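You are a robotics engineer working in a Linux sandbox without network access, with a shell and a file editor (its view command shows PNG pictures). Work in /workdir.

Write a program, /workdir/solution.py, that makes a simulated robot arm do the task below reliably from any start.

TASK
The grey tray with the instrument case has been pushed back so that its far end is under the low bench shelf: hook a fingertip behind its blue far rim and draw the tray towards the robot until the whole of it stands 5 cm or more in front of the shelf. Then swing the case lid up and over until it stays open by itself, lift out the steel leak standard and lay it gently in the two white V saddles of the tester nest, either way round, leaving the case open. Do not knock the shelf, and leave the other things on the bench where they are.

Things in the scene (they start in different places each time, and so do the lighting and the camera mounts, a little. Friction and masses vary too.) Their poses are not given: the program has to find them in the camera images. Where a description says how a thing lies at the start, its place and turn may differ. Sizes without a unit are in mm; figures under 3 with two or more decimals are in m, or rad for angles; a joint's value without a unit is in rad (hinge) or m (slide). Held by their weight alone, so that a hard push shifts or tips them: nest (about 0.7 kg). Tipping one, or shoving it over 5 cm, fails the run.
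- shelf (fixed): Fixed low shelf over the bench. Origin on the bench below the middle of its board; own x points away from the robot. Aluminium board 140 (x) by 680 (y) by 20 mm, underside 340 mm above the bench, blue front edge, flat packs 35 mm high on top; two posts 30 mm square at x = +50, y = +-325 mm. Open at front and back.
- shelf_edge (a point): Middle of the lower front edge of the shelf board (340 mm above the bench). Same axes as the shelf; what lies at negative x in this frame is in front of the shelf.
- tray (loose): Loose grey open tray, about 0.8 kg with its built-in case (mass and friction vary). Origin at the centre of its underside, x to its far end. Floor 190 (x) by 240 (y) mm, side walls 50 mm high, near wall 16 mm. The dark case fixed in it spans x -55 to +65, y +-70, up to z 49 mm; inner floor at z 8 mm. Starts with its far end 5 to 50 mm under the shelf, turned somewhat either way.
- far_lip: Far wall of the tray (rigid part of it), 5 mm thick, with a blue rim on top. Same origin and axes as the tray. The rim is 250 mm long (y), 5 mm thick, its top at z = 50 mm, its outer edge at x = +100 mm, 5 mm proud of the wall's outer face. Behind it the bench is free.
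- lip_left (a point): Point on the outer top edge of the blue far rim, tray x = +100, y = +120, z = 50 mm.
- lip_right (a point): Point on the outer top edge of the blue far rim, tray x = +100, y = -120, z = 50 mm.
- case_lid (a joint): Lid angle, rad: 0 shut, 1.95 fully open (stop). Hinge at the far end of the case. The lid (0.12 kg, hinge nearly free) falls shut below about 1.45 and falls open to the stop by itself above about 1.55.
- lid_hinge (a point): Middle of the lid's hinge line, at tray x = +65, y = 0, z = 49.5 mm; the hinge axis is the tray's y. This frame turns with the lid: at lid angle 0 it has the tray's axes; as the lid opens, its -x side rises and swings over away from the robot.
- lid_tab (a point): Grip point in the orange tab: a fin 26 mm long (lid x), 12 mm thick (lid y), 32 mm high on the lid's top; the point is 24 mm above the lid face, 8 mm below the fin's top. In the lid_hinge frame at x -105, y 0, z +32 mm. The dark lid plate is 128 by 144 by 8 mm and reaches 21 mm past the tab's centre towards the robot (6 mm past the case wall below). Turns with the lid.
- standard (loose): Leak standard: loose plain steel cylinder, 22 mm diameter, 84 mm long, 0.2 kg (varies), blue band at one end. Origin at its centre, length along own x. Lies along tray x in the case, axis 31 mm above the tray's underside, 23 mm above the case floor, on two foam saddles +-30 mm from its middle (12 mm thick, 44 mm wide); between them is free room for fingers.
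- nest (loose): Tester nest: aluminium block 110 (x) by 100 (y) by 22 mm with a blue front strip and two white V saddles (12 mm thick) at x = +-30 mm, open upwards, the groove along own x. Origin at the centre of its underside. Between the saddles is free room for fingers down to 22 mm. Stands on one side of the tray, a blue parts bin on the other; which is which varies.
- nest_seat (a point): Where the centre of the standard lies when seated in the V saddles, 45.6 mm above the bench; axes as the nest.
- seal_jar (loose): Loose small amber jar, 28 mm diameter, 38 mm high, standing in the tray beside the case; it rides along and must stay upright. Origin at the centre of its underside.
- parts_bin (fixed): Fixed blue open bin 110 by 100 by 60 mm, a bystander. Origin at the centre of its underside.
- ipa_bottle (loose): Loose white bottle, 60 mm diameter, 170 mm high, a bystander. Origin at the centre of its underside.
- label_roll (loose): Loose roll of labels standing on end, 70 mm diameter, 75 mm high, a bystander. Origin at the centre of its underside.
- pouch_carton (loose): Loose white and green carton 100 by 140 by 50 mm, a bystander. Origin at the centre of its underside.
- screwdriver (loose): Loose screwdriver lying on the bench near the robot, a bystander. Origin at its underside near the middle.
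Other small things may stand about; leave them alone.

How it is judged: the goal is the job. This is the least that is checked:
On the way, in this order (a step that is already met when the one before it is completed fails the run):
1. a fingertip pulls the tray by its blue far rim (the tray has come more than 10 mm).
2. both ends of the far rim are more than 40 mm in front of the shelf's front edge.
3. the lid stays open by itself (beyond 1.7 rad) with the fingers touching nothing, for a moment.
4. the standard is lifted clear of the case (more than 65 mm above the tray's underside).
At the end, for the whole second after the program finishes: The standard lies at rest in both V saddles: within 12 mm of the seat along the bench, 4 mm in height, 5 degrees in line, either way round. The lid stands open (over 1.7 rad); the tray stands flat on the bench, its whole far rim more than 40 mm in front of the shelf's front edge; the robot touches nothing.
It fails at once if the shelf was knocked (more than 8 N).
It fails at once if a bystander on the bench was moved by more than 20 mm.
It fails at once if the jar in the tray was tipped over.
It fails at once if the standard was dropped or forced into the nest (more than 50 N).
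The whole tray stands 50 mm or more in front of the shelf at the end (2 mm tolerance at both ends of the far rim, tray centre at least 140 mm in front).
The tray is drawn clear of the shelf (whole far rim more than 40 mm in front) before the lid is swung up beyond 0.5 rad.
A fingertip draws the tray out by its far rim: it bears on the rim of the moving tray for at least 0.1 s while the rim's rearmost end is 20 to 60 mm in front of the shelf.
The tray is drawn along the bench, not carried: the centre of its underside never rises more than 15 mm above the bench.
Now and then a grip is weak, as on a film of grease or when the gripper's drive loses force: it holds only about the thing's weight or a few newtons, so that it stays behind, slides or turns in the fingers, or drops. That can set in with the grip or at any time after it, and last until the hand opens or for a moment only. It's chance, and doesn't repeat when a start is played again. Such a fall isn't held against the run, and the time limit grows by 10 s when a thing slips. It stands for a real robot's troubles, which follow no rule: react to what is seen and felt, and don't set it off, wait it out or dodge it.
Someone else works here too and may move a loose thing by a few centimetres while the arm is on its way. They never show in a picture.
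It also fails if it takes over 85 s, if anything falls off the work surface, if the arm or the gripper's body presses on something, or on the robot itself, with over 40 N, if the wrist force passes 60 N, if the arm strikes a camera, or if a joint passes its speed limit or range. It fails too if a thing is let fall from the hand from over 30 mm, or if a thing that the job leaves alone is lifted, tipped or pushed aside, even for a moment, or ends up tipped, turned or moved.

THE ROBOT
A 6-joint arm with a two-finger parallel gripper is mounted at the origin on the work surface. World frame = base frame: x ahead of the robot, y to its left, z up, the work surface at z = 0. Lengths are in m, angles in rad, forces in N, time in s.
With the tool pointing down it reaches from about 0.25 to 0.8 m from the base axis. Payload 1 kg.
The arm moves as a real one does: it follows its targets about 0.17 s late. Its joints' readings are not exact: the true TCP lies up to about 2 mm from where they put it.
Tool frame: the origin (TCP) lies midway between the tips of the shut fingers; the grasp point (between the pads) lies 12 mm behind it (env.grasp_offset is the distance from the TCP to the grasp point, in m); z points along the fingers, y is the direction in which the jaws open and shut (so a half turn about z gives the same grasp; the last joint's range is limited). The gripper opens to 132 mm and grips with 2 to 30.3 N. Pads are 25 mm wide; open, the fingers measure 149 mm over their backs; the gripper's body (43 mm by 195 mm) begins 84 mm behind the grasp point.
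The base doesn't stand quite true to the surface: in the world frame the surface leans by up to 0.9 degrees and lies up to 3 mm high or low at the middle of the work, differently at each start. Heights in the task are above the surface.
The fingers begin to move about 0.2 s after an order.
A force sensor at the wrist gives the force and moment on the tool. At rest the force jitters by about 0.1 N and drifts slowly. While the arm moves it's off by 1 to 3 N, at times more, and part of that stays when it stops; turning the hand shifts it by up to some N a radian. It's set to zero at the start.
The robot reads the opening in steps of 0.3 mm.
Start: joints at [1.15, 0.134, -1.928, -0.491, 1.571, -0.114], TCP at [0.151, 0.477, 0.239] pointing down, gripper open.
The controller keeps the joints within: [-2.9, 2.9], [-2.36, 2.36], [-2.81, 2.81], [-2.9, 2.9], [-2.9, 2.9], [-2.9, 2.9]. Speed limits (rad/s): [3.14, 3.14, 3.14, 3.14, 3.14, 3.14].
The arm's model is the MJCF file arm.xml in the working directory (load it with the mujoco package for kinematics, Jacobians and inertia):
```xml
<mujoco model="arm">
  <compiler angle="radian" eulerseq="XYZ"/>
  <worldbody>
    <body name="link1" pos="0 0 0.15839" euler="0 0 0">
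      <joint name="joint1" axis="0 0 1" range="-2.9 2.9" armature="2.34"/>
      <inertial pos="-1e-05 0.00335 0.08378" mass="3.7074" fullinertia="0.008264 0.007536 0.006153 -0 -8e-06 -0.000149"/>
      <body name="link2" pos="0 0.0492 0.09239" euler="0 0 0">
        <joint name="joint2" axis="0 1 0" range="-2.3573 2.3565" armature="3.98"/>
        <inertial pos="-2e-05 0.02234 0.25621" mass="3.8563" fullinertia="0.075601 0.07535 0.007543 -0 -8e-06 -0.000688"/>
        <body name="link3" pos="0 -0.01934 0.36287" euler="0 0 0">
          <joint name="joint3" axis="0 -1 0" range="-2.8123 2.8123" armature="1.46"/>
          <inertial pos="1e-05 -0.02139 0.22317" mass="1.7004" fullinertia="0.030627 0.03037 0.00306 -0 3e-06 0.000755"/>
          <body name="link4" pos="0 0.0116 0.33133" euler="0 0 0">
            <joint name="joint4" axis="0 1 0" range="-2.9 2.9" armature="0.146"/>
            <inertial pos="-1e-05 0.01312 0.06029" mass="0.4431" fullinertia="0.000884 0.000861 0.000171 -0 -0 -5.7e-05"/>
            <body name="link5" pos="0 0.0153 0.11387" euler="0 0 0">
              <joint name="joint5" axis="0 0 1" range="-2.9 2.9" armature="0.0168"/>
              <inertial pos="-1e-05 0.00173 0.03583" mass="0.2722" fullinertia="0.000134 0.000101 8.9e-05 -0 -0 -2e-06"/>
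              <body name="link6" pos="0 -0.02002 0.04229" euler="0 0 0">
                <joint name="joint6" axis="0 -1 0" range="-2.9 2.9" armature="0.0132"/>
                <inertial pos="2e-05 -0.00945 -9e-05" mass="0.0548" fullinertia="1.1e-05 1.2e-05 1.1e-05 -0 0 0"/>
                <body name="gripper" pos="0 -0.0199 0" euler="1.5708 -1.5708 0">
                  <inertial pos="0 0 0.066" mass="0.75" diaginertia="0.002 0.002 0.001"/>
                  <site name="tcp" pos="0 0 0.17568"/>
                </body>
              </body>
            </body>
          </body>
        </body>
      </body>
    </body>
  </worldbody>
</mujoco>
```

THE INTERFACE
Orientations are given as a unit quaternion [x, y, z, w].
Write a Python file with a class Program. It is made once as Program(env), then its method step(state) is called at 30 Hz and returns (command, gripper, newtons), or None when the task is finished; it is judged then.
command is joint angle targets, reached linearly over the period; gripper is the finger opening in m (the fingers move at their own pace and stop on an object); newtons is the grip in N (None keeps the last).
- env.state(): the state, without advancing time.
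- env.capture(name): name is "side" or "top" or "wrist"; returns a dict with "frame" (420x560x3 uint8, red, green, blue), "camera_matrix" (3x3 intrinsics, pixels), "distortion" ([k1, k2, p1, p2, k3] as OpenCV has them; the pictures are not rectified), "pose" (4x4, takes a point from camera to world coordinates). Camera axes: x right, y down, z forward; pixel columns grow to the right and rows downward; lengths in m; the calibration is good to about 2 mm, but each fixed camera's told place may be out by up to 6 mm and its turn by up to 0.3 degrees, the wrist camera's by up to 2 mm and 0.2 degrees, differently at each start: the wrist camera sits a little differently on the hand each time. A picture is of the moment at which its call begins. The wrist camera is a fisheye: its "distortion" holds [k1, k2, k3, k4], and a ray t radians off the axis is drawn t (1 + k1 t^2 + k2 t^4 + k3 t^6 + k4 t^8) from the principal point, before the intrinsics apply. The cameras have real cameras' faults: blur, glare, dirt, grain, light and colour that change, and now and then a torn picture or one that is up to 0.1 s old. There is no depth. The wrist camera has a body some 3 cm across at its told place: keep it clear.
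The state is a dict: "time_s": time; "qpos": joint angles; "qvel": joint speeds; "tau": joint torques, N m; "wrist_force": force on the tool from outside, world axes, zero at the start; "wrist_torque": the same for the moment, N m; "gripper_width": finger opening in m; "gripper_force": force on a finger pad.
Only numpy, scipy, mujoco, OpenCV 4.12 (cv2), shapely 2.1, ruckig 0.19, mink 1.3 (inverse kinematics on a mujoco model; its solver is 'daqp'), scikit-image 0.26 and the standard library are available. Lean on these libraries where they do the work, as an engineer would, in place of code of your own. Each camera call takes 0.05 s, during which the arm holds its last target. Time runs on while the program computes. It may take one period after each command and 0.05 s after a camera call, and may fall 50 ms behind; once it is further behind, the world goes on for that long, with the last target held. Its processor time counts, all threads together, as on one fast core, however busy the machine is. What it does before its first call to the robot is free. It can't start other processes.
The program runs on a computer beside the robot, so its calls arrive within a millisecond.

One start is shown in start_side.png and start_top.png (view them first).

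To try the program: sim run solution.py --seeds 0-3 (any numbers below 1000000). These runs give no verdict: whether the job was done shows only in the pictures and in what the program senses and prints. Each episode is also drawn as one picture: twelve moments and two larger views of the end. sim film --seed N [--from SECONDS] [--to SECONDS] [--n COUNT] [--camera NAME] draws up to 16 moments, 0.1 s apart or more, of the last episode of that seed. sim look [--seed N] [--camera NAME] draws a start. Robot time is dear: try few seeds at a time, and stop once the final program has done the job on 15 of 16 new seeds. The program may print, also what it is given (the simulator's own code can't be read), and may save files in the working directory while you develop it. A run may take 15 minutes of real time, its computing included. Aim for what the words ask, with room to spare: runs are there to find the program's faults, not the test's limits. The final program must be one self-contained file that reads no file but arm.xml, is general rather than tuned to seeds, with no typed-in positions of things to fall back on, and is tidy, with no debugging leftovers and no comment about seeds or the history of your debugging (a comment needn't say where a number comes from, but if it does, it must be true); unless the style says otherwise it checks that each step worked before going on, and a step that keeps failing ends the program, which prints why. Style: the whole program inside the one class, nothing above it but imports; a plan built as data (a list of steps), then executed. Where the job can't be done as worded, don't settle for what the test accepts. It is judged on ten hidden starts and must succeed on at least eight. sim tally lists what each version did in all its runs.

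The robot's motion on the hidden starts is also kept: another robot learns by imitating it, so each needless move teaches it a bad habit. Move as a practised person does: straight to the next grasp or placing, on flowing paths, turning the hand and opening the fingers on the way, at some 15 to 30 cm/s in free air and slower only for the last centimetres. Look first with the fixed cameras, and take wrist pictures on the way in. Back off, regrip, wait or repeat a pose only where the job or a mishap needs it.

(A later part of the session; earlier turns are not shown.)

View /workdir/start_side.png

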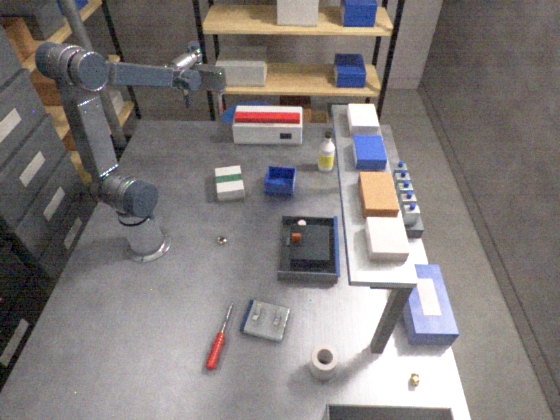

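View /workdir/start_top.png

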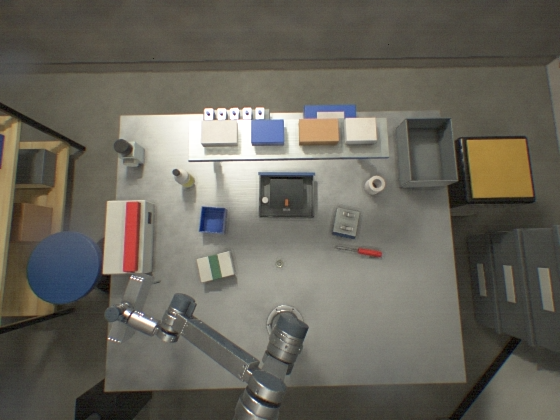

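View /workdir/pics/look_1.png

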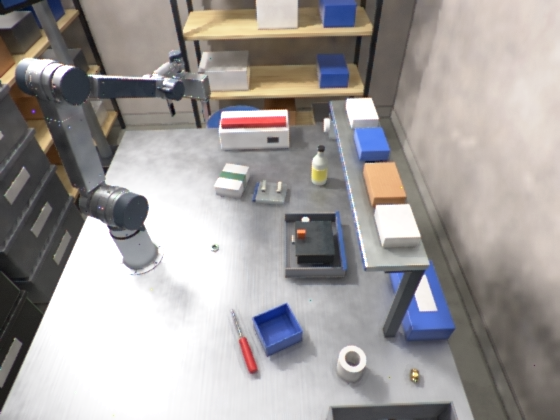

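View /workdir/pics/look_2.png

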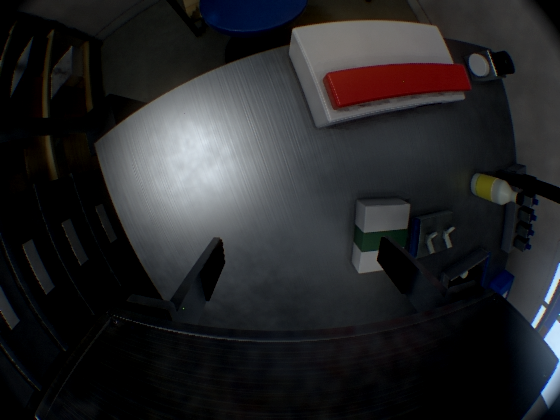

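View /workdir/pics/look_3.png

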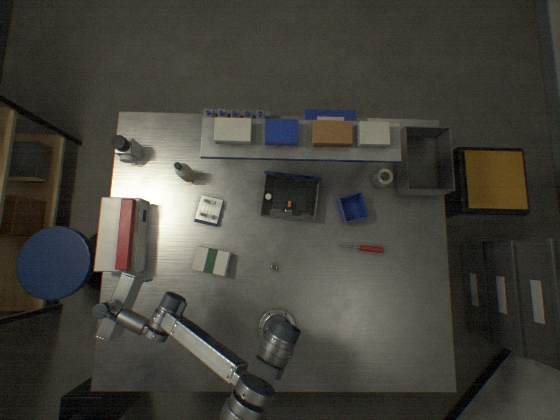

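```bash
mkdir -p /workdir/dev /workdir/data; cd /workdir; cat > dev/grab.py <<'E'
import numpy as np, pickle, os, glob, time
class Program:
    def __init__(s, env):
        s.env=env
    def step(s, st):
        d={'st':st}
        for n in ('top','side','wrist'):
            d[n]=[s.env.capture(n) for _ in range(3 if n!='wrist' else 1)]
        f='/workdir/data/still_%d.pkl'%(time.time_ns())
        pickle.dump(d,open(f,'wb'))
        print(f)
        return None
E
time sim run dev/grab.py --seeds 0-11; ls data pics
```

```text
seed 0: ran (1.65 s)
  peaks (forces smoothed over 0.04 s; joint_speed as a share of its limit): {'wrist_N': 0.02, 'joint_speed': 0.0}
  printed:
    /workdir/data/still_1799188639203090746.pkl
seed 1: ran (1.65 s)
  peaks (forces smoothed over 0.04 s; joint_speed as a share of its limit): {'wrist_N': 0.04, 'joint_speed': 0.0}
  printed:
    /workdir/data/still_1799188638943867181.pkl
seed 2: ran (1.65 s)
  peaks (forces smoothed over 0.04 s; joint_speed as a share of its limit): {'wrist_N': 0.01, 'joint_speed': 0.0}
  printed:
    /workdir/data/still_1799188638850466117.pkl
seed 3: ran (1.65 s)
  peaks (forces smoothed over 0.04 s; joint_speed as a share of its limit): {'wrist_N': 0.01, 'joint_speed': 0.0}
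  printed:
    /workdir/data/still_1799188639199793966.pkl
seed 4: ran (1.65 s)
  peaks (forces smoothed over 0.04 s; joint_speed as a share of its limit): {'wrist_N': 0.03, 'joint_speed': 0.0}
  printed:
    /workdir/data/still_1799188641818702700.pkl
seed 5: ran (1.65 s)
  peaks (forces smoothed over 0.04 s; joint_speed as a share of its limit): {'wrist_N': 0.03, 'joint_speed': 0.0}
  printed:
    /workdir/data/still_1799188641976371941.pkl
seed 6: ran (1.65 s)
  peaks (forces smoothed over 0.04 s; joint_speed as a share of its limit): {'wrist_N': 0.02, 'joint_speed': 0.0}
  printed:
    /workdir/data/still_1799188642234240665.pkl
seed 7: ran (1.65 s)
  peaks (forces smoothed over 0.04 s; joint_speed as a share of its limit): {'wrist_N': 0.03, 'joint_speed': 0.0}
  printed:
    /workdir/data/still_1799188642495715490.pkl
seed 8: ran (1.65 s)
  peaks (forces smoothed over 0.04 s; joint_speed as a share of its limit): {'wrist_N': 0.02, 'joint_speed': 0.0}
  printed:
    /workdir/data/still_1799188644741297716.pkl
seed 9: ran (1.65 s)
  peaks (forces smoothed over 0.04 s; joint_speed as a share of its limit): {'wrist_N': 0.01, 'joint_speed': 0.0}
  printed:
    /workdir/data/still_1799188645049161537.pkl
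seed 10: ran (1.65 s)
  peaks (forces smoothed over 0.04 s; joint_speed as a share of its limit): {'wrist_N': 0.02, 'joint_speed': 0.0}
  printed:
    /workdir/data/still_1799188645245936906.pkl
seed 11: ran (1.65 s)
  peaks (forces smoothed over 0.04 s; joint_speed as a share of its limit): {'wrist_N': 0.02, 'joint_speed': 0.0}
  printed:
    /workdir/data/still_1799188645480279652.pkl
12 run
data:
still_1799188638850466117.pkl
still_1799188638943867181.pkl
still_1799188639199793966.pkl
still_1799188639203090746.pkl
still_1799188641818702700.pkl
still_1799188641976371941.pkl
still_1799188642234240665.pkl
still_1799188642495715490.pkl
still_1799188644741297716.pkl
still_1799188645049161537.pkl
still_1799188645245936906.pkl
still_1799188645480279652.pkl

pics:
look_1.png
look_2.png
look_3.png

real	0m9.406s
user	0m0.019s
sys	0m0.000s
```

```bash
cd /workdir/data; i=0; for t in 639203090746 638943867181 638850466117 639199793966 641818702700 641976371941 642234240665 642495715490 644741297716 645049161537 645245936906 645480279652; do mv still_1799188$t.pkl still_$i.pkl; i=$((i+1)); done; cd ..
cat > dev/c.py <<'E'
import numpy as np, pickle, cv2, mujoco
np.set_printoptions(precision=4,suppress=True,linewidth=160)
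m=mujoco.MjModel.from_xml_path('/workdir/arm.xml');dd=mujoco.MjData(m)
def fk(q):
    dd.qpos[:]=q;mujoco.mj_kinematics(m,dd);T=np.eye(4);T[:3,:3]=dd.site_xmat[0].reshape(3,3);T[:3,3]=dd.site_xpos[0];return T
def proj(c,P):
    P=np.asarray(P,float);sh=P.shape[:-1];P=P.reshape(-1,3)
    T=np.array(c['pose']);X=(P-T[:3,3])@T[:3,:3];K=np.array(c['camera_matrix']);D=np.array(c['distortion'])
    if len(D)==4:
        r=np.hypot(X[:,0],X[:,1]);t=np.arctan2(r,X[:,2]);t2=t*t
        s=t*(1+t2*(D[0]+t2*(D[1]+t2*(D[2]+t2*D[3]))))/np.maximum(r,1e-9);x=X[:,0]*s;y=X[:,1]*s
    else:
        a=X[:,0]/X[:,2];b=X[:,1]/X[:,2];r=a*a+b*b;s=1+r*(D[0]+r*(D[1]+r*D[4]))
        x=a*s+2*D[2]*a*b+D[3]*(r+2*a*a);y=b*s+D[2]*(r+2*b*b)+2*D[3]*a*b
    return np.stack([K[0,0]*x+K[0,2],K[1,1]*y+K[1,2]],-1).reshape(*sh,2)
def ortho(c,z,x0,x1,y0,y1,res,img=None):
    xs=np.arange(x1,x0,-res);ys=np.arange(y1,y0,-res)
    X,Y=np.meshgrid(xs,ys,indexing='ij');uv=proj(c,np.stack([X,Y,X*0+z],-1)).astype(np.float32)
    return cv2.remap(c['frame'] if img is None else img,uv[...,0],uv[...,1],cv2.INTER_CUBIC)
def save(n,im): cv2.imwrite('/workdir/pics/'+n+'.png',np.ascontiguousarray(im[...,::-1]) if im.ndim==3 else im)
def still(i): return pickle.load(open(f'/workdir/data/still_{i}.pkl','rb'))
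def tile(ims,n):
    ims=list(ims)
    while len(ims)%n: ims.append(ims[0]*0)
    return np.vstack([np.hstack(ims[i:i+n]) for i in range(0,len(ims),n)])
E
cd dev; python -c "
from c import *
for i in range(3):
  d=still(i)
  if i==0: print(d['st'])
  for n in ('top','side','wrist'):
    c=d[n][0];print(n,c.keys(),np.array(c['camera_matrix']).ravel(),c['distortion']);print(np.array(c['pose']))
  T=fk(d['st']['qpos']);print(T);print(np.linalg.inv(T)@c['pose'])
save('a',tile([ortho(still(i)['top'][0],.04,.15,.8,-.45,.45,.002) for i in range(12)],3))
save('b',tile([ortho(still(i)['side'][0],.04,.15,.8,-.45,.45,.002) for i in range(12)],3))
"
```

View /workdir/pics/a.png

View /workdir/pics/b.png

```text
{'time_s': 0.0, 'qpos': array([ 1.1502,  0.1345, -1.9293, -0.4906,  1.5708, -0.1138]), 'qvel': array([ 0.0004, -0.    , -0.0002, -0.0001, -0.0004, -0.0002]), 'tau': array([ -0.0188, -16.9898,   9.5347,  -1.9296,  -0.0027,   0.0015]), 'wrist_force': array([0., 0., 0.]), 'wrist_torque': array([-0.0001, -0.0012,  0.0007]), 'gripper_force': 0.0, 'gripper_width': 0.13193}
top dict_keys(['frame', 'camera_matrix', 'distortion', 'pose']) [307.7667   0.     283.56     0.     307.7667 205.7317   0.       0.       1.    ] [0. 0. 0. 0. 0.]
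[[-0.0073 -0.989   0.1475  0.3249]
 [-1.      0.0082  0.0053 -0.0239]
 [-0.0065 -0.1474 -0.9891  1.3373]
 [ 0.      0.      0.      1.    ]]
side dict_keys(['frame', 'camera_matrix', 'distortion', 'pose']) [380.52     0.     282.4488   0.     380.03   209.4737   0.       0.       1.    ] [-0.0541  0.0611 -0.001  -0.0001 -0.0206]
[[ 1.      0.0019  0.0054  0.4879]
 [-0.0024 -0.7135  0.7007 -0.8121]
 [ 0.0052 -0.7007 -0.7135  1.0185]
 [ 0.      0.      0.      1.    ]]
wrist dict_keys(['frame', 'camera_matrix', 'distortion', 'pose']) [216.4995   0.     278.4185   0.     216.559  210.858    0.       0.       1.    ] [-0.0237  0.0026 -0.002   0.0001]
[[ 0.9534 -0.2883 -0.0885  0.1547]
 [-0.3016 -0.9108 -0.2818  0.5607]
 [ 0.0006  0.2954 -0.9554  0.3926]
 [ 0.      0.      0.      1.    ]]
[[ 0.302   0.9533 -0.001   0.1508]
 [ 0.9533 -0.302  -0.0022  0.4761]
 [-0.0023 -0.0003 -1.      0.2376]
 [ 0.      0.      0.      1.    ]]
[[ 0.0004 -0.9561 -0.2931  0.0815]
 [ 1.      0.0001  0.001  -0.0219]
 [-0.0009 -0.2931  0.9561 -0.1552]
 [ 0.      0.      0.      1.    ]]
top dict_keys(['frame', 'camera_matrix', 'distortion', 'pose']) [307.7667   0.     283.56     0.     307.7667 205.7317   0.       0.       1.    ] [0. 0. 0. 0. 0.]
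[[-0.02   -0.9893  0.1442  0.3239]
 [-0.9998  0.0202 -0.0001 -0.001 ]
 [-0.0028 -0.1442 -0.9896  1.3577]
 [ 0.      0.      0.      1.    ]]
side dict_keys(['frame', 'camera_matrix', 'distortion', 'pose']) [380.52     0.     282.4488   0.     380.03   209.4737   0.       0.       1.    ] [-0.0541  0.0611 -0.001  -0.0001 -0.0206]
[[ 0.9991 -0.0425 -0.0045  0.5   ]
 [-0.0279 -0.7273  0.6858 -0.7884]
 [-0.0325 -0.685  -0.7278  1.0374]
 [ 0.      0.      0.      1.    ]]
wrist dict_keys(['frame', 'camera_matrix', 'distortion', 'pose']) [216.4995   0.     278.4185   0.     216.559  210.858    0.       0.       1.    ] [-0.0237  0.0026 -0.002   0.0001]
[[ 0.9534 -0.2884 -0.0881  0.1548]
 [-0.3016 -0.9111 -0.2808  0.5609]
 [ 0.0008  0.2943 -0.9557  0.3932]
 [ 0.      0.      0.      1.    ]]
[[ 0.302   0.9533 -0.0006  0.1509]
 [ 0.9533 -0.302  -0.0012  0.4764]
 [-0.0014 -0.0002 -1.      0.238 ]
 [ 0.      0.      0.      1.    ]]
[[ 0.0004 -0.9561 -0.293   0.0815]
 [ 1.      0.0001  0.001  -0.0218]
 [-0.0009 -0.293   0.9561 -0.1552]
 [ 0.      0.      0.      1.    ]]
top dict_keys(['frame', 'camera_matrix', 'distortion', 'pose']) [307.7667   0.     283.56     0.     307.7667 205.7317   0.       0.       1.    ] [0. 0. 0. 0. 0.]
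[[ 0.0144 -0.9879  0.1546  0.3149]
 [-0.9998 -0.0168 -0.0144  0.0007]
 [ 0.0168 -0.1543 -0.9879  1.3601]
 [ 0.      0.      0.      1.    ]]
side dict_keys(['frame', 'camera_matrix', 'distortion', 'pose']) [380.52     0.     282.4488   0.     380.03   209.4737   0.       0.       1.    ] [-0.0541  0.0611 -0.001  -0.0001 -0.0206]
[[ 0.9998 -0.0044  0.0217  0.4807]
 [-0.0178 -0.7377  0.6749 -0.7963]
 [ 0.013  -0.6751 -0.7376  1.05  ]
 [ 0.      0.      0.      1.    ]]
wrist dict_keys(['frame', 'camera_matrix', 'distortion', 'pose']) [216.4995   0.     278.4185   0.     216.559  210.858    0.       0.       1.    ] [-0.0237  0.0026 -0.002   0.0001]
[[ 0.9534 -0.2883 -0.0885  0.1547]
 [-0.3016 -0.9108 -0.2818  0.5607]
 [ 0.0006  0.2954 -0.9554  0.3926]
 [ 0.      0.      0.      1.    ]]
[[ 0.302   0.9533 -0.001   0.1508]
 [ 0.9533 -0.302  -0.0022  0.4761]
 [-0.0024 -0.0003 -1.      0.2376]
 [ 0.      0.      0.      1.    ]]
[[ 0.0004 -0.9561 -0.2931  0.0815]
 [ 1.      0.0001  0.001  -0.0219]
 [-0.0009 -0.2931  0.9561 -0.1552]
 [ 0.      0.      0.      1.    ]]
```

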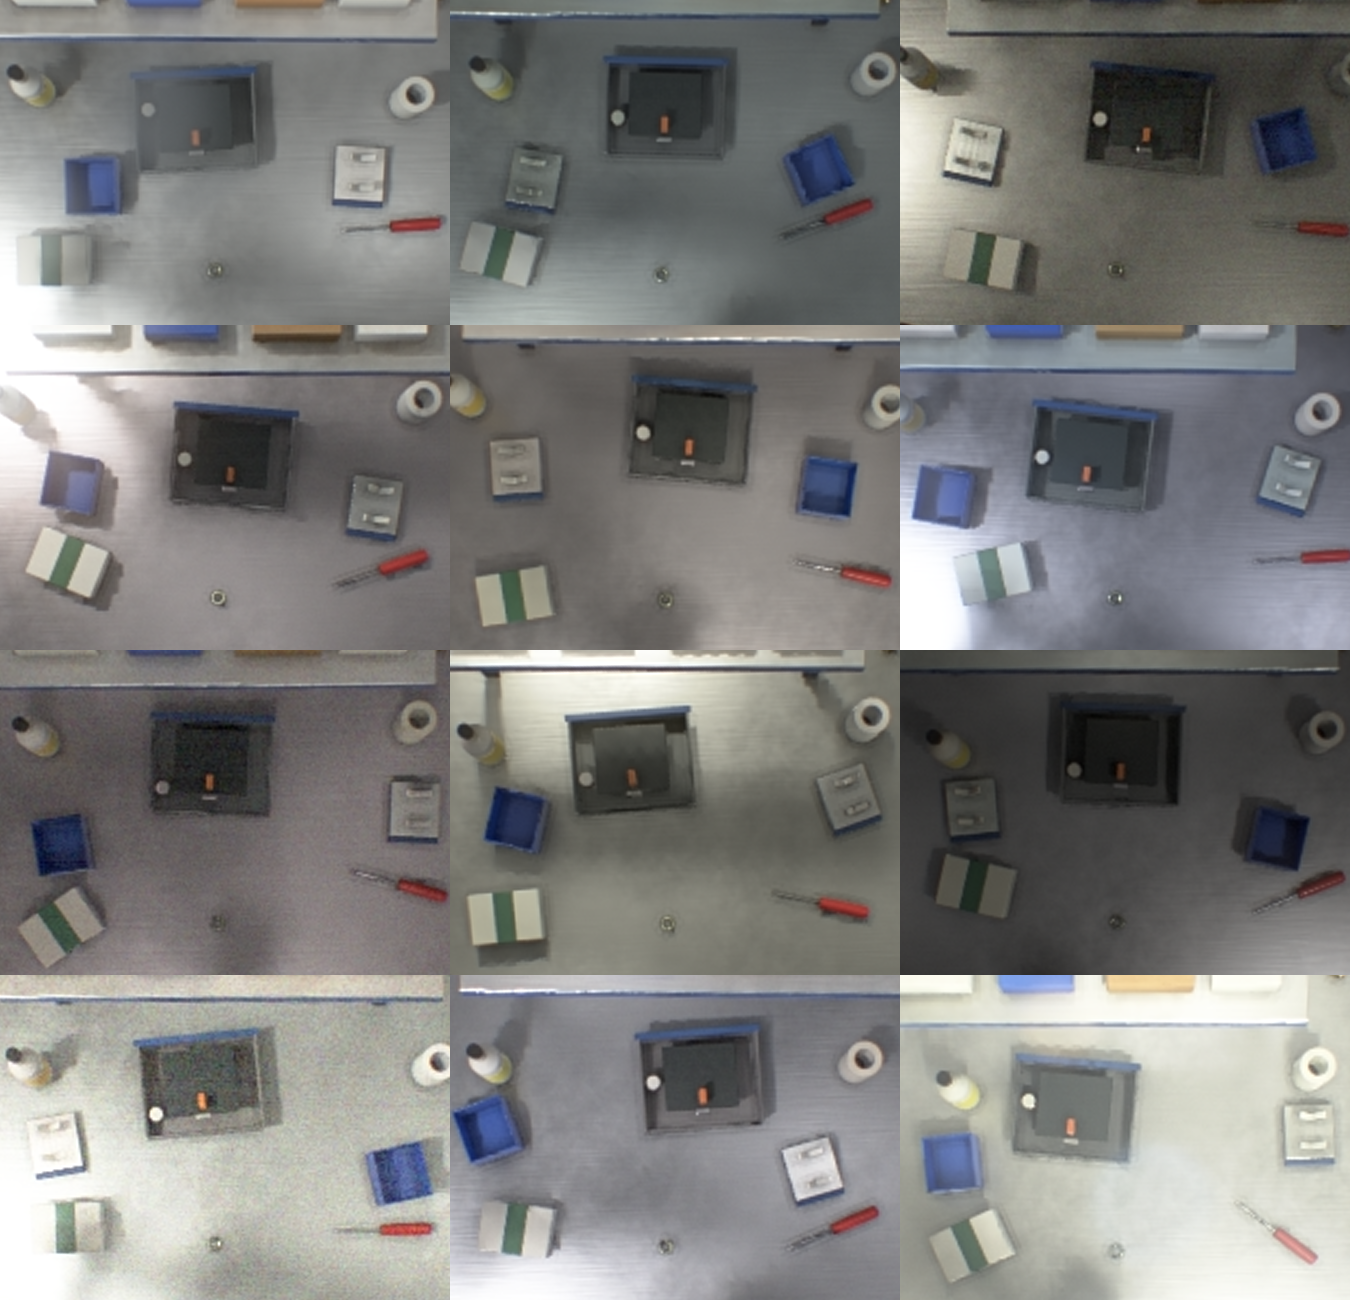

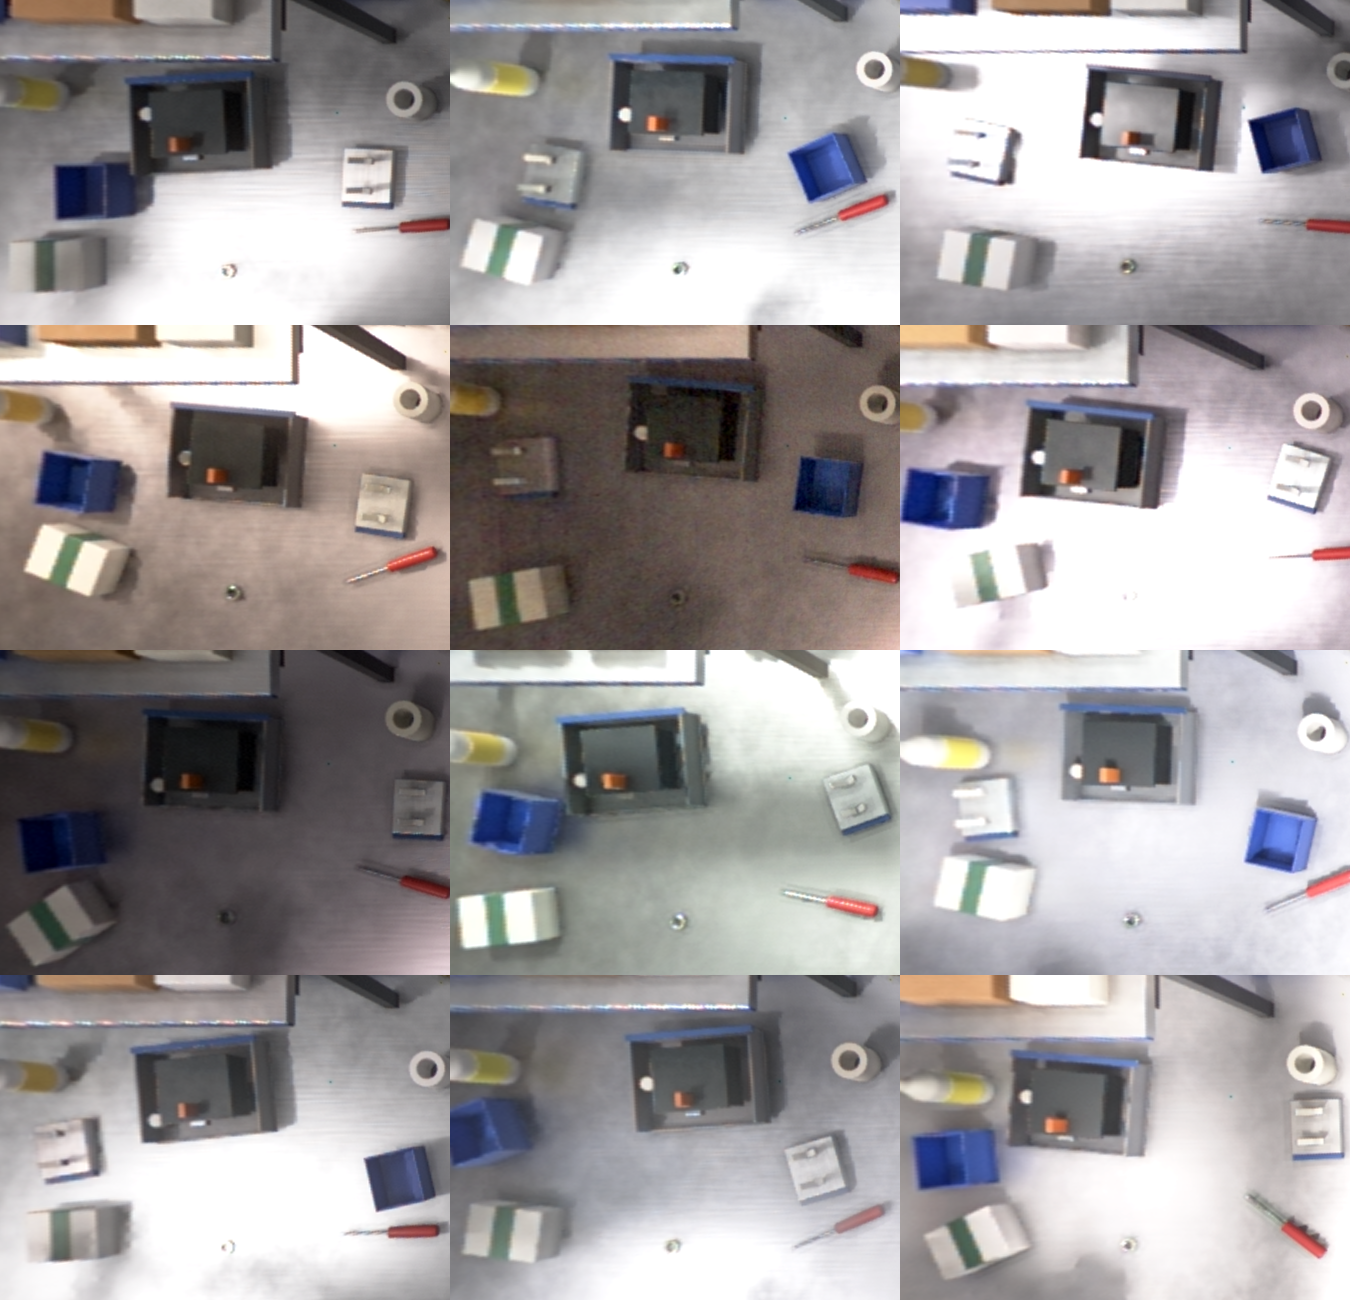

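```bash
cd /workdir/dev; cat > t1.py <<'E'
from c import *
def feat(img):
    f=cv2.GaussianBlur(img.astype(np.float32),(0,0),0.6)
    s=f[::4,::4].reshape(-1,3);s=s[(s.max(1)<245)&(s.min(1)>12)]
    g=np.median(s/s.mean(1,keepdims=True),0);f=np.minimum(f/g,255/g.max())
    l=np.log(f+12).astype(np.float32)
    return l.mean(2), l[...,2]-l[...,0]
for n,o in (('top','a'),('side','b')):
  ims=[]
  for i in range(12):
    cs=still(i)[n];L,B=feat(np.median([c['frame'] for c in cs],0))
    ims.append(np.clip(128+200*ortho(cs[0],.04,.15,.85,-.5,.5,.0022,B),0,255).astype(np.uint8))
  save(o,tile(ims,3))
w=still(1)['wrist'][0]['frame'];w2=still(4)['wrist'][0]['frame']
save('c',cv2.resize((255*(np.vstack([w[170:350,100:],w2[170:350,100:]])/255)**.5).astype(np.uint8),None,fx=3,fy=3,interpolation=cv2.INTER_CUBIC))
E
python t1.py
```

View /workdir/pics/a.png

View /workdir/pics/b.png

View /workdir/pics/c.png

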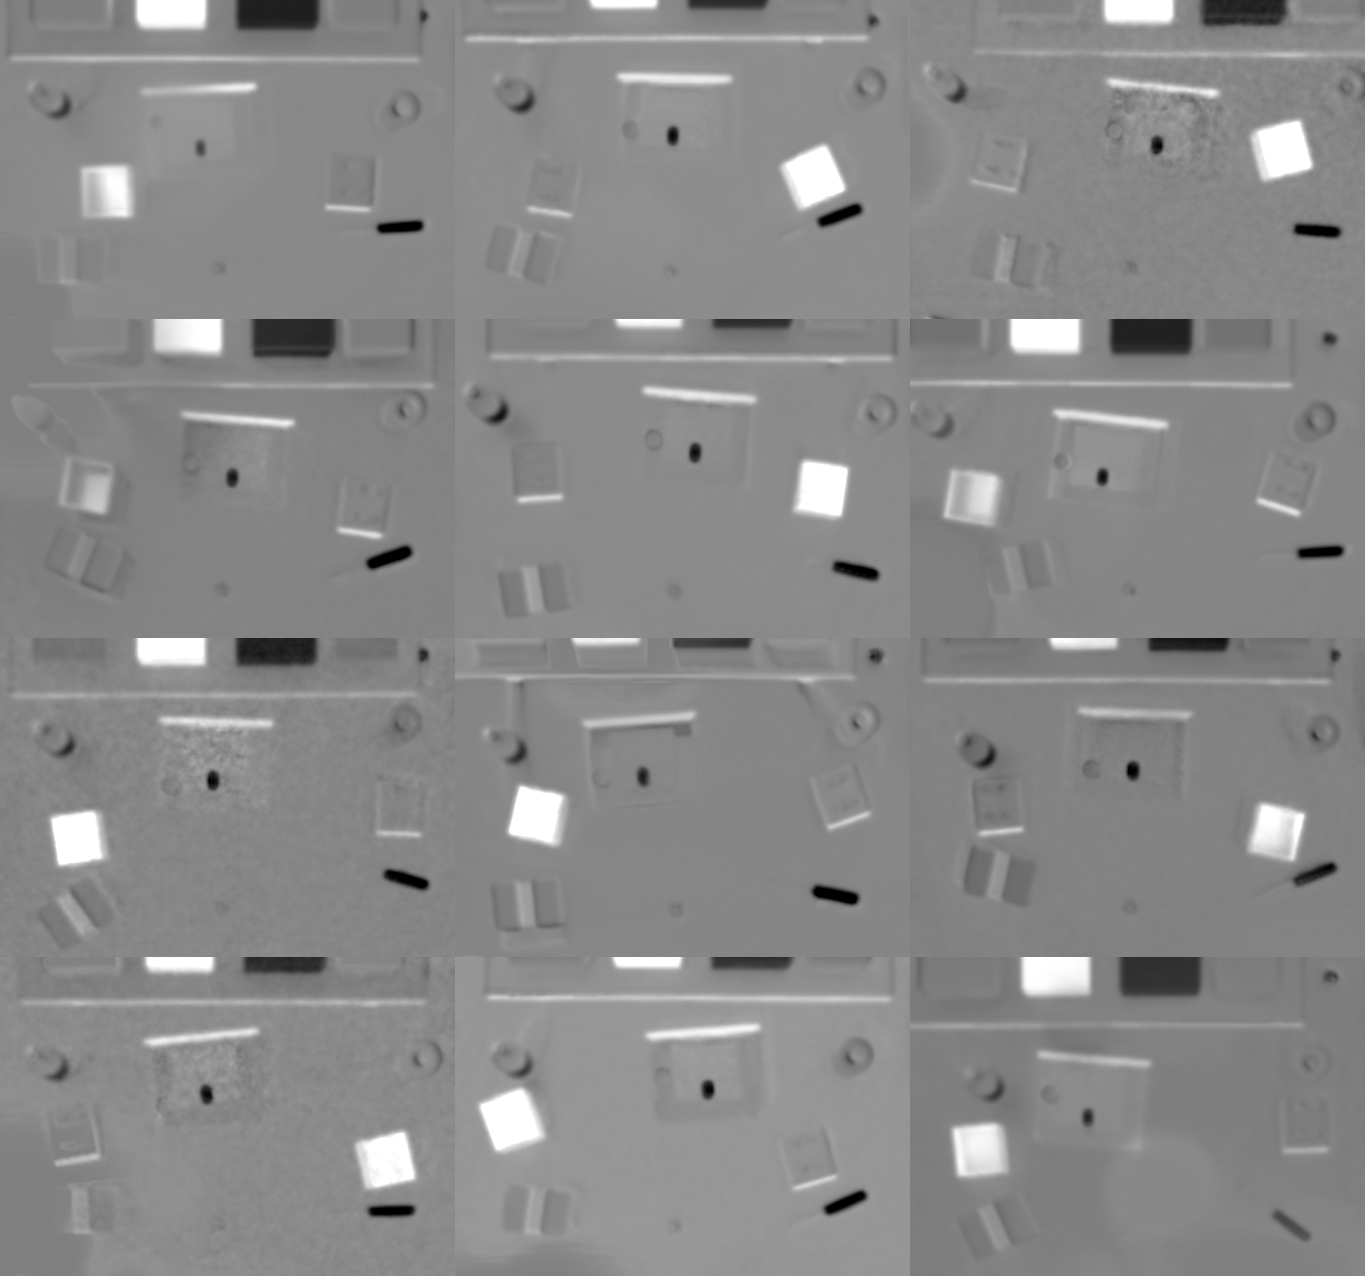

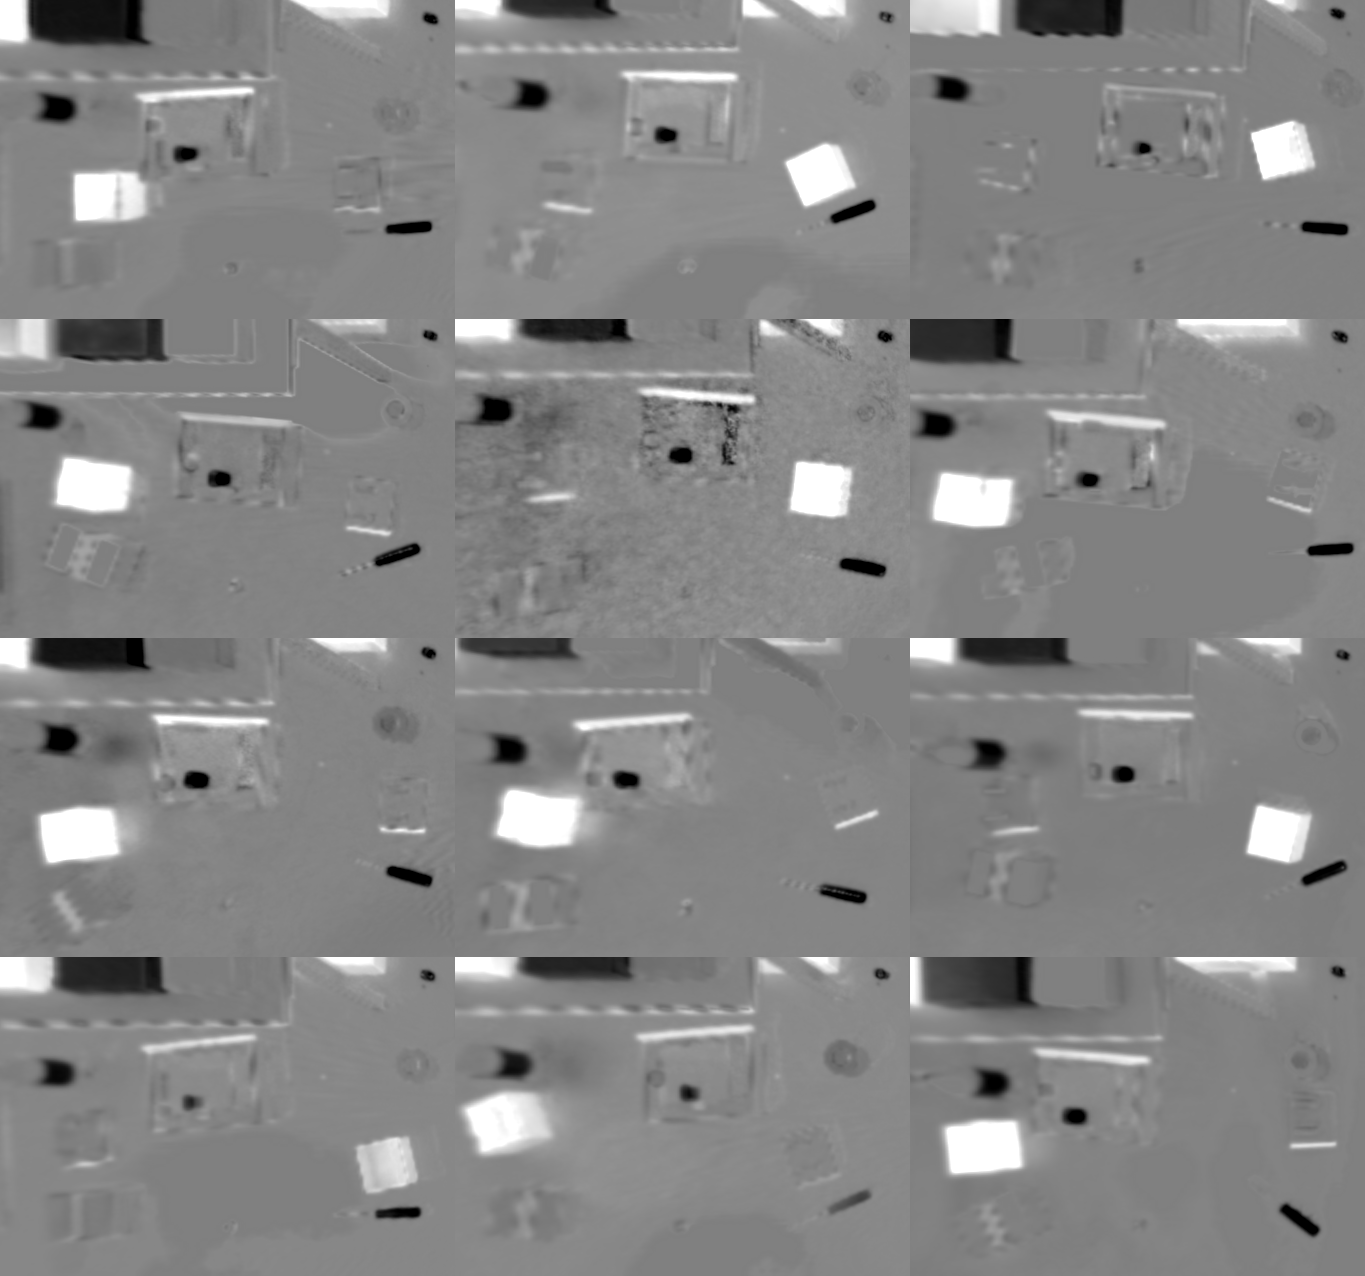

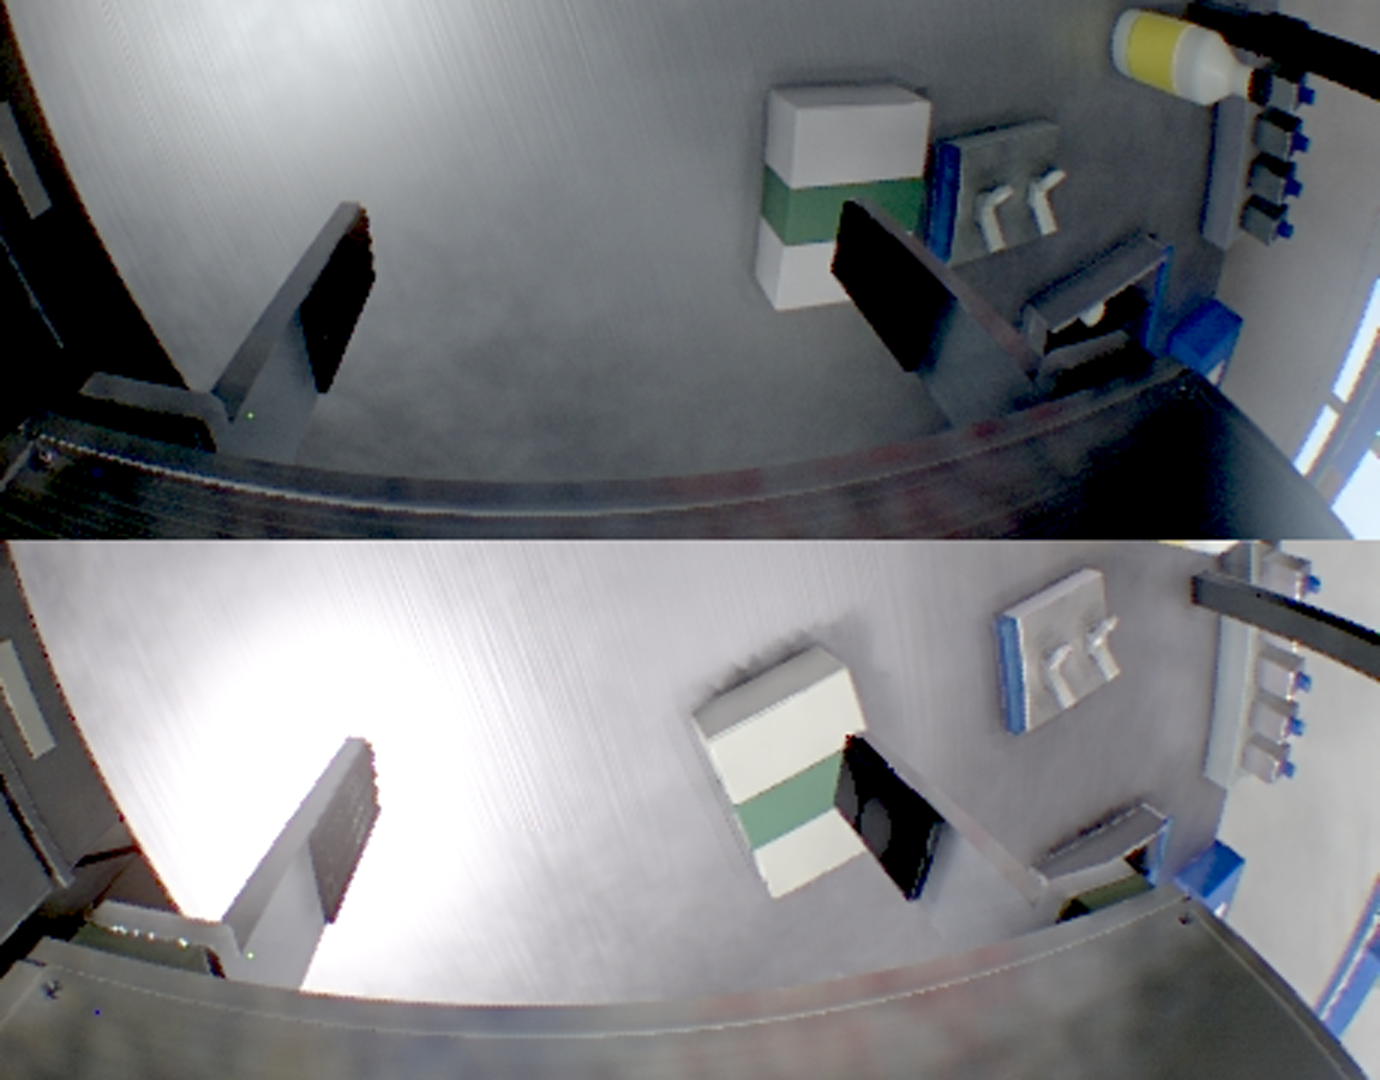

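```bash
cd /workdir/dev; cat > t2.py <<'E'
from c import *
import time
cv2.setNumThreads(1)
def feat(img):
    f=cv2.GaussianBlur(img.astype(np.float32),(0,0),0.6)
    s=f[::4,::4].reshape(-1,3);s=s[(s.max(1)<245)&(s.min(1)>12)]
    g=np.median(s/s.mean(1,keepdims=True),0);f=np.minimum(f/g,255/g.max())
    l=np.log(f+12).astype(np.float32)
    return dict(blue=l[...,2]-l[...,0],green=l[...,1]-.5*(l[...,0]+l[...,2]))
PAT={'tray':('blue',.05,(-.08,.125,-.15,.15),[(.086,.1,-.125,.125,1),(-.049,-.021,-.008,.008,-1.5)]),
'nest':('blue',.018,(-.08,.06,-.075,.075),[(-.059,-.049,-.05,.05,1)]),
'bin':('blue',.04,(-.08,.08,-.08,.08),[(-.056,.056,-.055,.055,1)]),
'carton':('green',.05,(-.07,.07,-.07,.07),[(-.05,.05,-.02,.02,1)]),
'shelf':('blue',.35,(-.018,.018,-.37,.37),[(-.004,.004,-.34,.34,1)])}
def search(c,F,name,ctr,half,yaws,res=.004):
    ch,z,(x0,x1,y0,y1),rects=PAT[name]
    tx,ty=np.arange(x0,x1,res),np.arange(y0,y1,res)
    cov=lambda t,a,b:np.clip((np.minimum(t-a,b-t))/res+.5,0,1)
    T=sum(w*np.outer(cov(tx,a,b),cov(ty,cc,d)) for a,b,cc,d,w in rects).astype(np.float32)
    T=cv2.GaussianBlur(T,(0,0),.003/res)
    gx,gy=np.arange(x0-half[0],x1+half[0],res),np.arange(y0-half[1],y1+half[1],res)
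    X,Y=np.meshgrid(gx,gy,indexing='ij');best=(-1,)
    for a in yaws:
        cs,sn=np.cos(a),np.sin(a)
        uv=proj(c,np.stack([ctr[0]+cs*X-sn*Y,ctr[1]+sn*X+cs*Y,X*0+z],-1)).astype(np.float32)
        im=cv2.remap(F[ch],uv,None,cv2.INTER_LINEAR)
        r=cv2.matchTemplate(im,T,cv2.TM_CCOEFF_NORMED);_,v,_,(j,i)=cv2.minMaxLoc(r)
        x,y=gx[i]-x0,gy[j]-y0
        if v>best[0]:best=(v,ctr[0]+cs*x-sn*y,ctr[1]+sn*x+cs*y,a)
    return np.array(best)
if __name__=='__main__':
 for i in range(12):
  print(i)
  for name,ctr,half,ya in (('tray',(.55,0),(.2,.2),.4),('shelf',(.65,0),(.12,.15),.08),('nest',(.5,0),(.3,.5),.6),('bin',(.5,0),(.3,.5),.8),('carton',(.4,0),(.35,.5),.8)):
    o=[]
    for n in('top','side'):
      cs=still(i)[n];F=feat(np.median([c['frame'] for c in cs],0))
      b=search(cs[0],F,name,ctr,half,np.linspace(-ya,ya,11))
      b=search(cs[0],F,name,b[1:3],(.008,.008),b[3]+np.linspace(-ya,ya,11)/5,.001);o.append(b)
    print('  %-7s'%name,o[0],o[1][0].round(2),o[1][1:]-o[0][1:])
E
python t2.py; python -c "
from c import *
save('a',np.hstack([cv2.resize(still(i)['side'][0]['frame'][20:160,110:260],None,fx=5,fy=5,interpolation=cv2.INTER_CUBIC) for i in (1,8)]))"
```

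View /workdir/pics/a.png

```text
0
  tray    [0.8757 0.5592 0.0599 0.048 ] 0.79 [-0.0103  0.0173  0.    ]
  shelf   [ 0.9312  0.626   0.015  -0.0032] 0.5 [-0.0072 -0.0065  0.0096]
  nest    [ 0.8999  0.4471 -0.2716 -0.072 ] 0.77 [0.2598 0.2866 0.12  ]
  bin     [0.8831 0.43   0.2641 0.032 ] 0.77 [-0.012   0.0189  0.    ]
  carton  [0.9139 0.281  0.345  0.    ] 0.92 [-0.007  0.003  0.   ]
1
  tray    [ 0.9213  0.583   0.021  -0.032 ] 0.8 [0.0059 0.0001 0.    ]
  shelf   [0.9498 0.662  0.026  0.0032] 0.83 [ 0.004  -0.033  -0.0032]
  nest    [ 0.9153  0.4392  0.2893 -0.144 ] 0.88 [ 0.0053 -0.0228  0.    ]
  bin     [ 0.9756  0.4617 -0.2883  0.416 ] 0.9 [ 0.0047 -0.0088  0.    ]
  carton  [ 0.9756  0.2947  0.3499 -0.288 ] 0.02 [-0.3858 -0.4552 -0.352 ]
2
  tray    [ 0.903   0.5633 -0.0462 -0.112 ] 0.6 [-0.0043  0.0214  0.032 ]
  shelf   [ 0.8706  0.635  -0.07   -0.0064] 0.34 [-0.003   0.014   0.0064]
  nest    [ 0.7936  0.4967  0.3107 -0.216 ] 0.69 [ 0.2175 -0.271   0.168 ]
  bin     [ 0.9635  0.5209 -0.3175  0.256 ] 0.87 [-0.      0.0031  0.032 ]
  carton  [ 0.975   0.2839  0.2851 -0.192 ] 0.95 [0.0004 0.002  0.    ]
3
  tray    [ 0.9073  0.5348 -0.0138 -0.08  ] 0.74 [0.0001 0.014  0.    ]
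  shelf   [ 0.7982  0.613  -0.013  -0.0032] 0.7 [-0.001 -0.     0.   ]
  nest    [ 0.936   0.4352 -0.3034 -0.144 ] 0.96 [ 0.0026 -0.0033  0.    ]
  bin     [ 0.8467  0.8359  0.069  -0.16  ] 0.85 [-0.3489  0.2461  0.    ]
  carton  [ 0.9507  0.3255  0.3155 -0.384 ] 0.93 [ 0.0056 -0.0082  0.    ]
4
  tray    [ 0.9292  0.5878 -0.0291 -0.08  ] 0.78 [0.0011 0.014  0.    ]
  shelf   [ 0.9318  0.661  -0.018  -0.0064] 0.81 [ 0.002  -0.011   0.0064]
  nest    [0.9067 0.5124 0.3229 0.072 ] 0.82 [-0.001  -0.0083  0.024 ]
  bin     [ 0.94    0.4769 -0.3062 -0.16  ] 0.91 [-0.0008  0.0082  0.032 ]
  carton  [0.9512 0.2588 0.3226 0.16  ] 0.92 [-0.0044  0.0023  0.    ]
5
  tray    [ 0.9333  0.5367  0.0723 -0.112 ] 0.76 [-0.0006  0.0182  0.    ]
  shelf   [ 0.9584  0.6162  0.0756 -0.0064] 0.71 [-0.0022 -0.0716  0.0064]
  nest    [ 0.9346  0.4907 -0.3309 -0.312 ] 0.0 [-0.2096  0.1366 -0.168 ]
  bin     [ 0.9076  0.4595  0.3641 -0.16  ] 0.0 [-0.1761 -0.4905 -0.8   ]
  carton  [0.9147 0.3025 0.2648 0.224 ] 0.0 [ 0.0037 -0.4017 -1.184 ]
6
  tray    [ 0.896  0.571  0.031 -0.032] 0.78 [ 0.0042  0.0202 -0.016 ]
  shelf   [0.9309 0.638  0.016  0.0032] 0.72 [ 0.005 -0.003  0.   ]
  nest    [ 0.9218  0.475  -0.385  -0.048 ] 0.92 [0.004 0.008 0.024]
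  bin     [0.9422 0.4103 0.3299 0.16  ] 0.88 [ 0.0057  0.0211 -0.032 ]
  carton  [0.9618 0.2468 0.3297 0.608 ] 0.92 [0.0048 0.0086 0.    ]
7
  tray    [0.9015 0.5759 0.0894 0.08  ] 0.72 [-0.0035  0.0188 -0.016 ]
  shelf   [ 0.7978  0.654   0.048  -0.0032] 0.8 [-0.005  -0.021   0.0032]
  nest    [ 0.9295  0.5028 -0.3537  0.336 ] 0.98 [-0.0006 -0.0013  0.    ]
  bin     [ 0.9276  0.4616  0.3213 -0.224 ] 0.88 [-0.006  0.02   0.   ]
  carton  [0.9692 0.2653 0.3389 0.096 ] 0.95 [-0.0032  0.0075  0.    ]
8
  tray    [ 0.8622  0.5909  0.01   -0.032 ] 0.82 [-0.0029  0.006   0.    ]
  shelf   [ 0.9384  0.66    0.02   -0.0032] 0.7 [-0.003  -0.019   0.0032]
  nest    [0.8933 0.4806 0.3109 0.096 ] 0.91 [-0.001  -0.0172  0.    ]
  bin     [ 0.9439  0.4254 -0.306  -0.224 ] 0.94 [-0.0062 -0.0001  0.    ]
  carton  [ 0.9518  0.329   0.3001 -0.224 ] 0.96 [-0.0023 -0.0067  0.    ]
9
  tray    [0.9211 0.5802 0.0485 0.096 ] 0.83 [-0.015   0.0249  0.    ]
  shelf   [0.9317 0.652  0.008  0.    ] 0.45 [-0.0122  0.0058  0.0128]
  nest    [0.8966 0.4595 0.3437 0.168 ] 0.0 [-0.1003 -0.3362 -0.168 ]
  bin     [ 0.9712  0.4034 -0.3488  0.224 ] 0.94 [-0.0089 -0.0015  0.    ]
  carton  [0.9325 0.297  0.317  0.032 ] 0.0 [ 0.0632 -0.4137 -0.512 ]
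10
  tray    [ 0.9117  0.5914 -0.0539  0.08  ] 0.84 [-0.0036  0.0328  0.    ]
  shelf   [ 0.9529  0.666  -0.015  -0.0032] 0.69 [-0.002  -0.069   0.0032]
  nest    [ 0.9042  0.4058 -0.2803  0.288 ] 0.75 [ 0.342   0.1954 -0.216 ]
  bin     [0.9532 0.4925 0.3789 0.352 ] 0.86 [-0.0076  0.0291 -0.032 ]
  carton  [ 0.9667  0.2944  0.3189 -0.128 ] 0.95 [-0.0084  0.0166 -0.032 ]
11
  tray    [ 0.8755  0.5304  0.1059 -0.08  ] 0.75 [ 0.0088  0.0093 -0.016 ]
  shelf   [0.9041 0.608  0.06   0.0032] 0.67 [ 0.008 -0.014  0.   ]
  nest    [ 0.9031  0.482  -0.374   0.024 ] 0.97 [ 0.008  -0.0001  0.024 ]
  bin     [ 0.      0.0276 -0.2006 -0.96  ] 0.84 [0.4029 0.5621 1.056 ]
  carton  [ 0.0314 -0.0272 -0.1952 -0.736 ] 0.94 [0.2938 0.5033 1.152 ]
```

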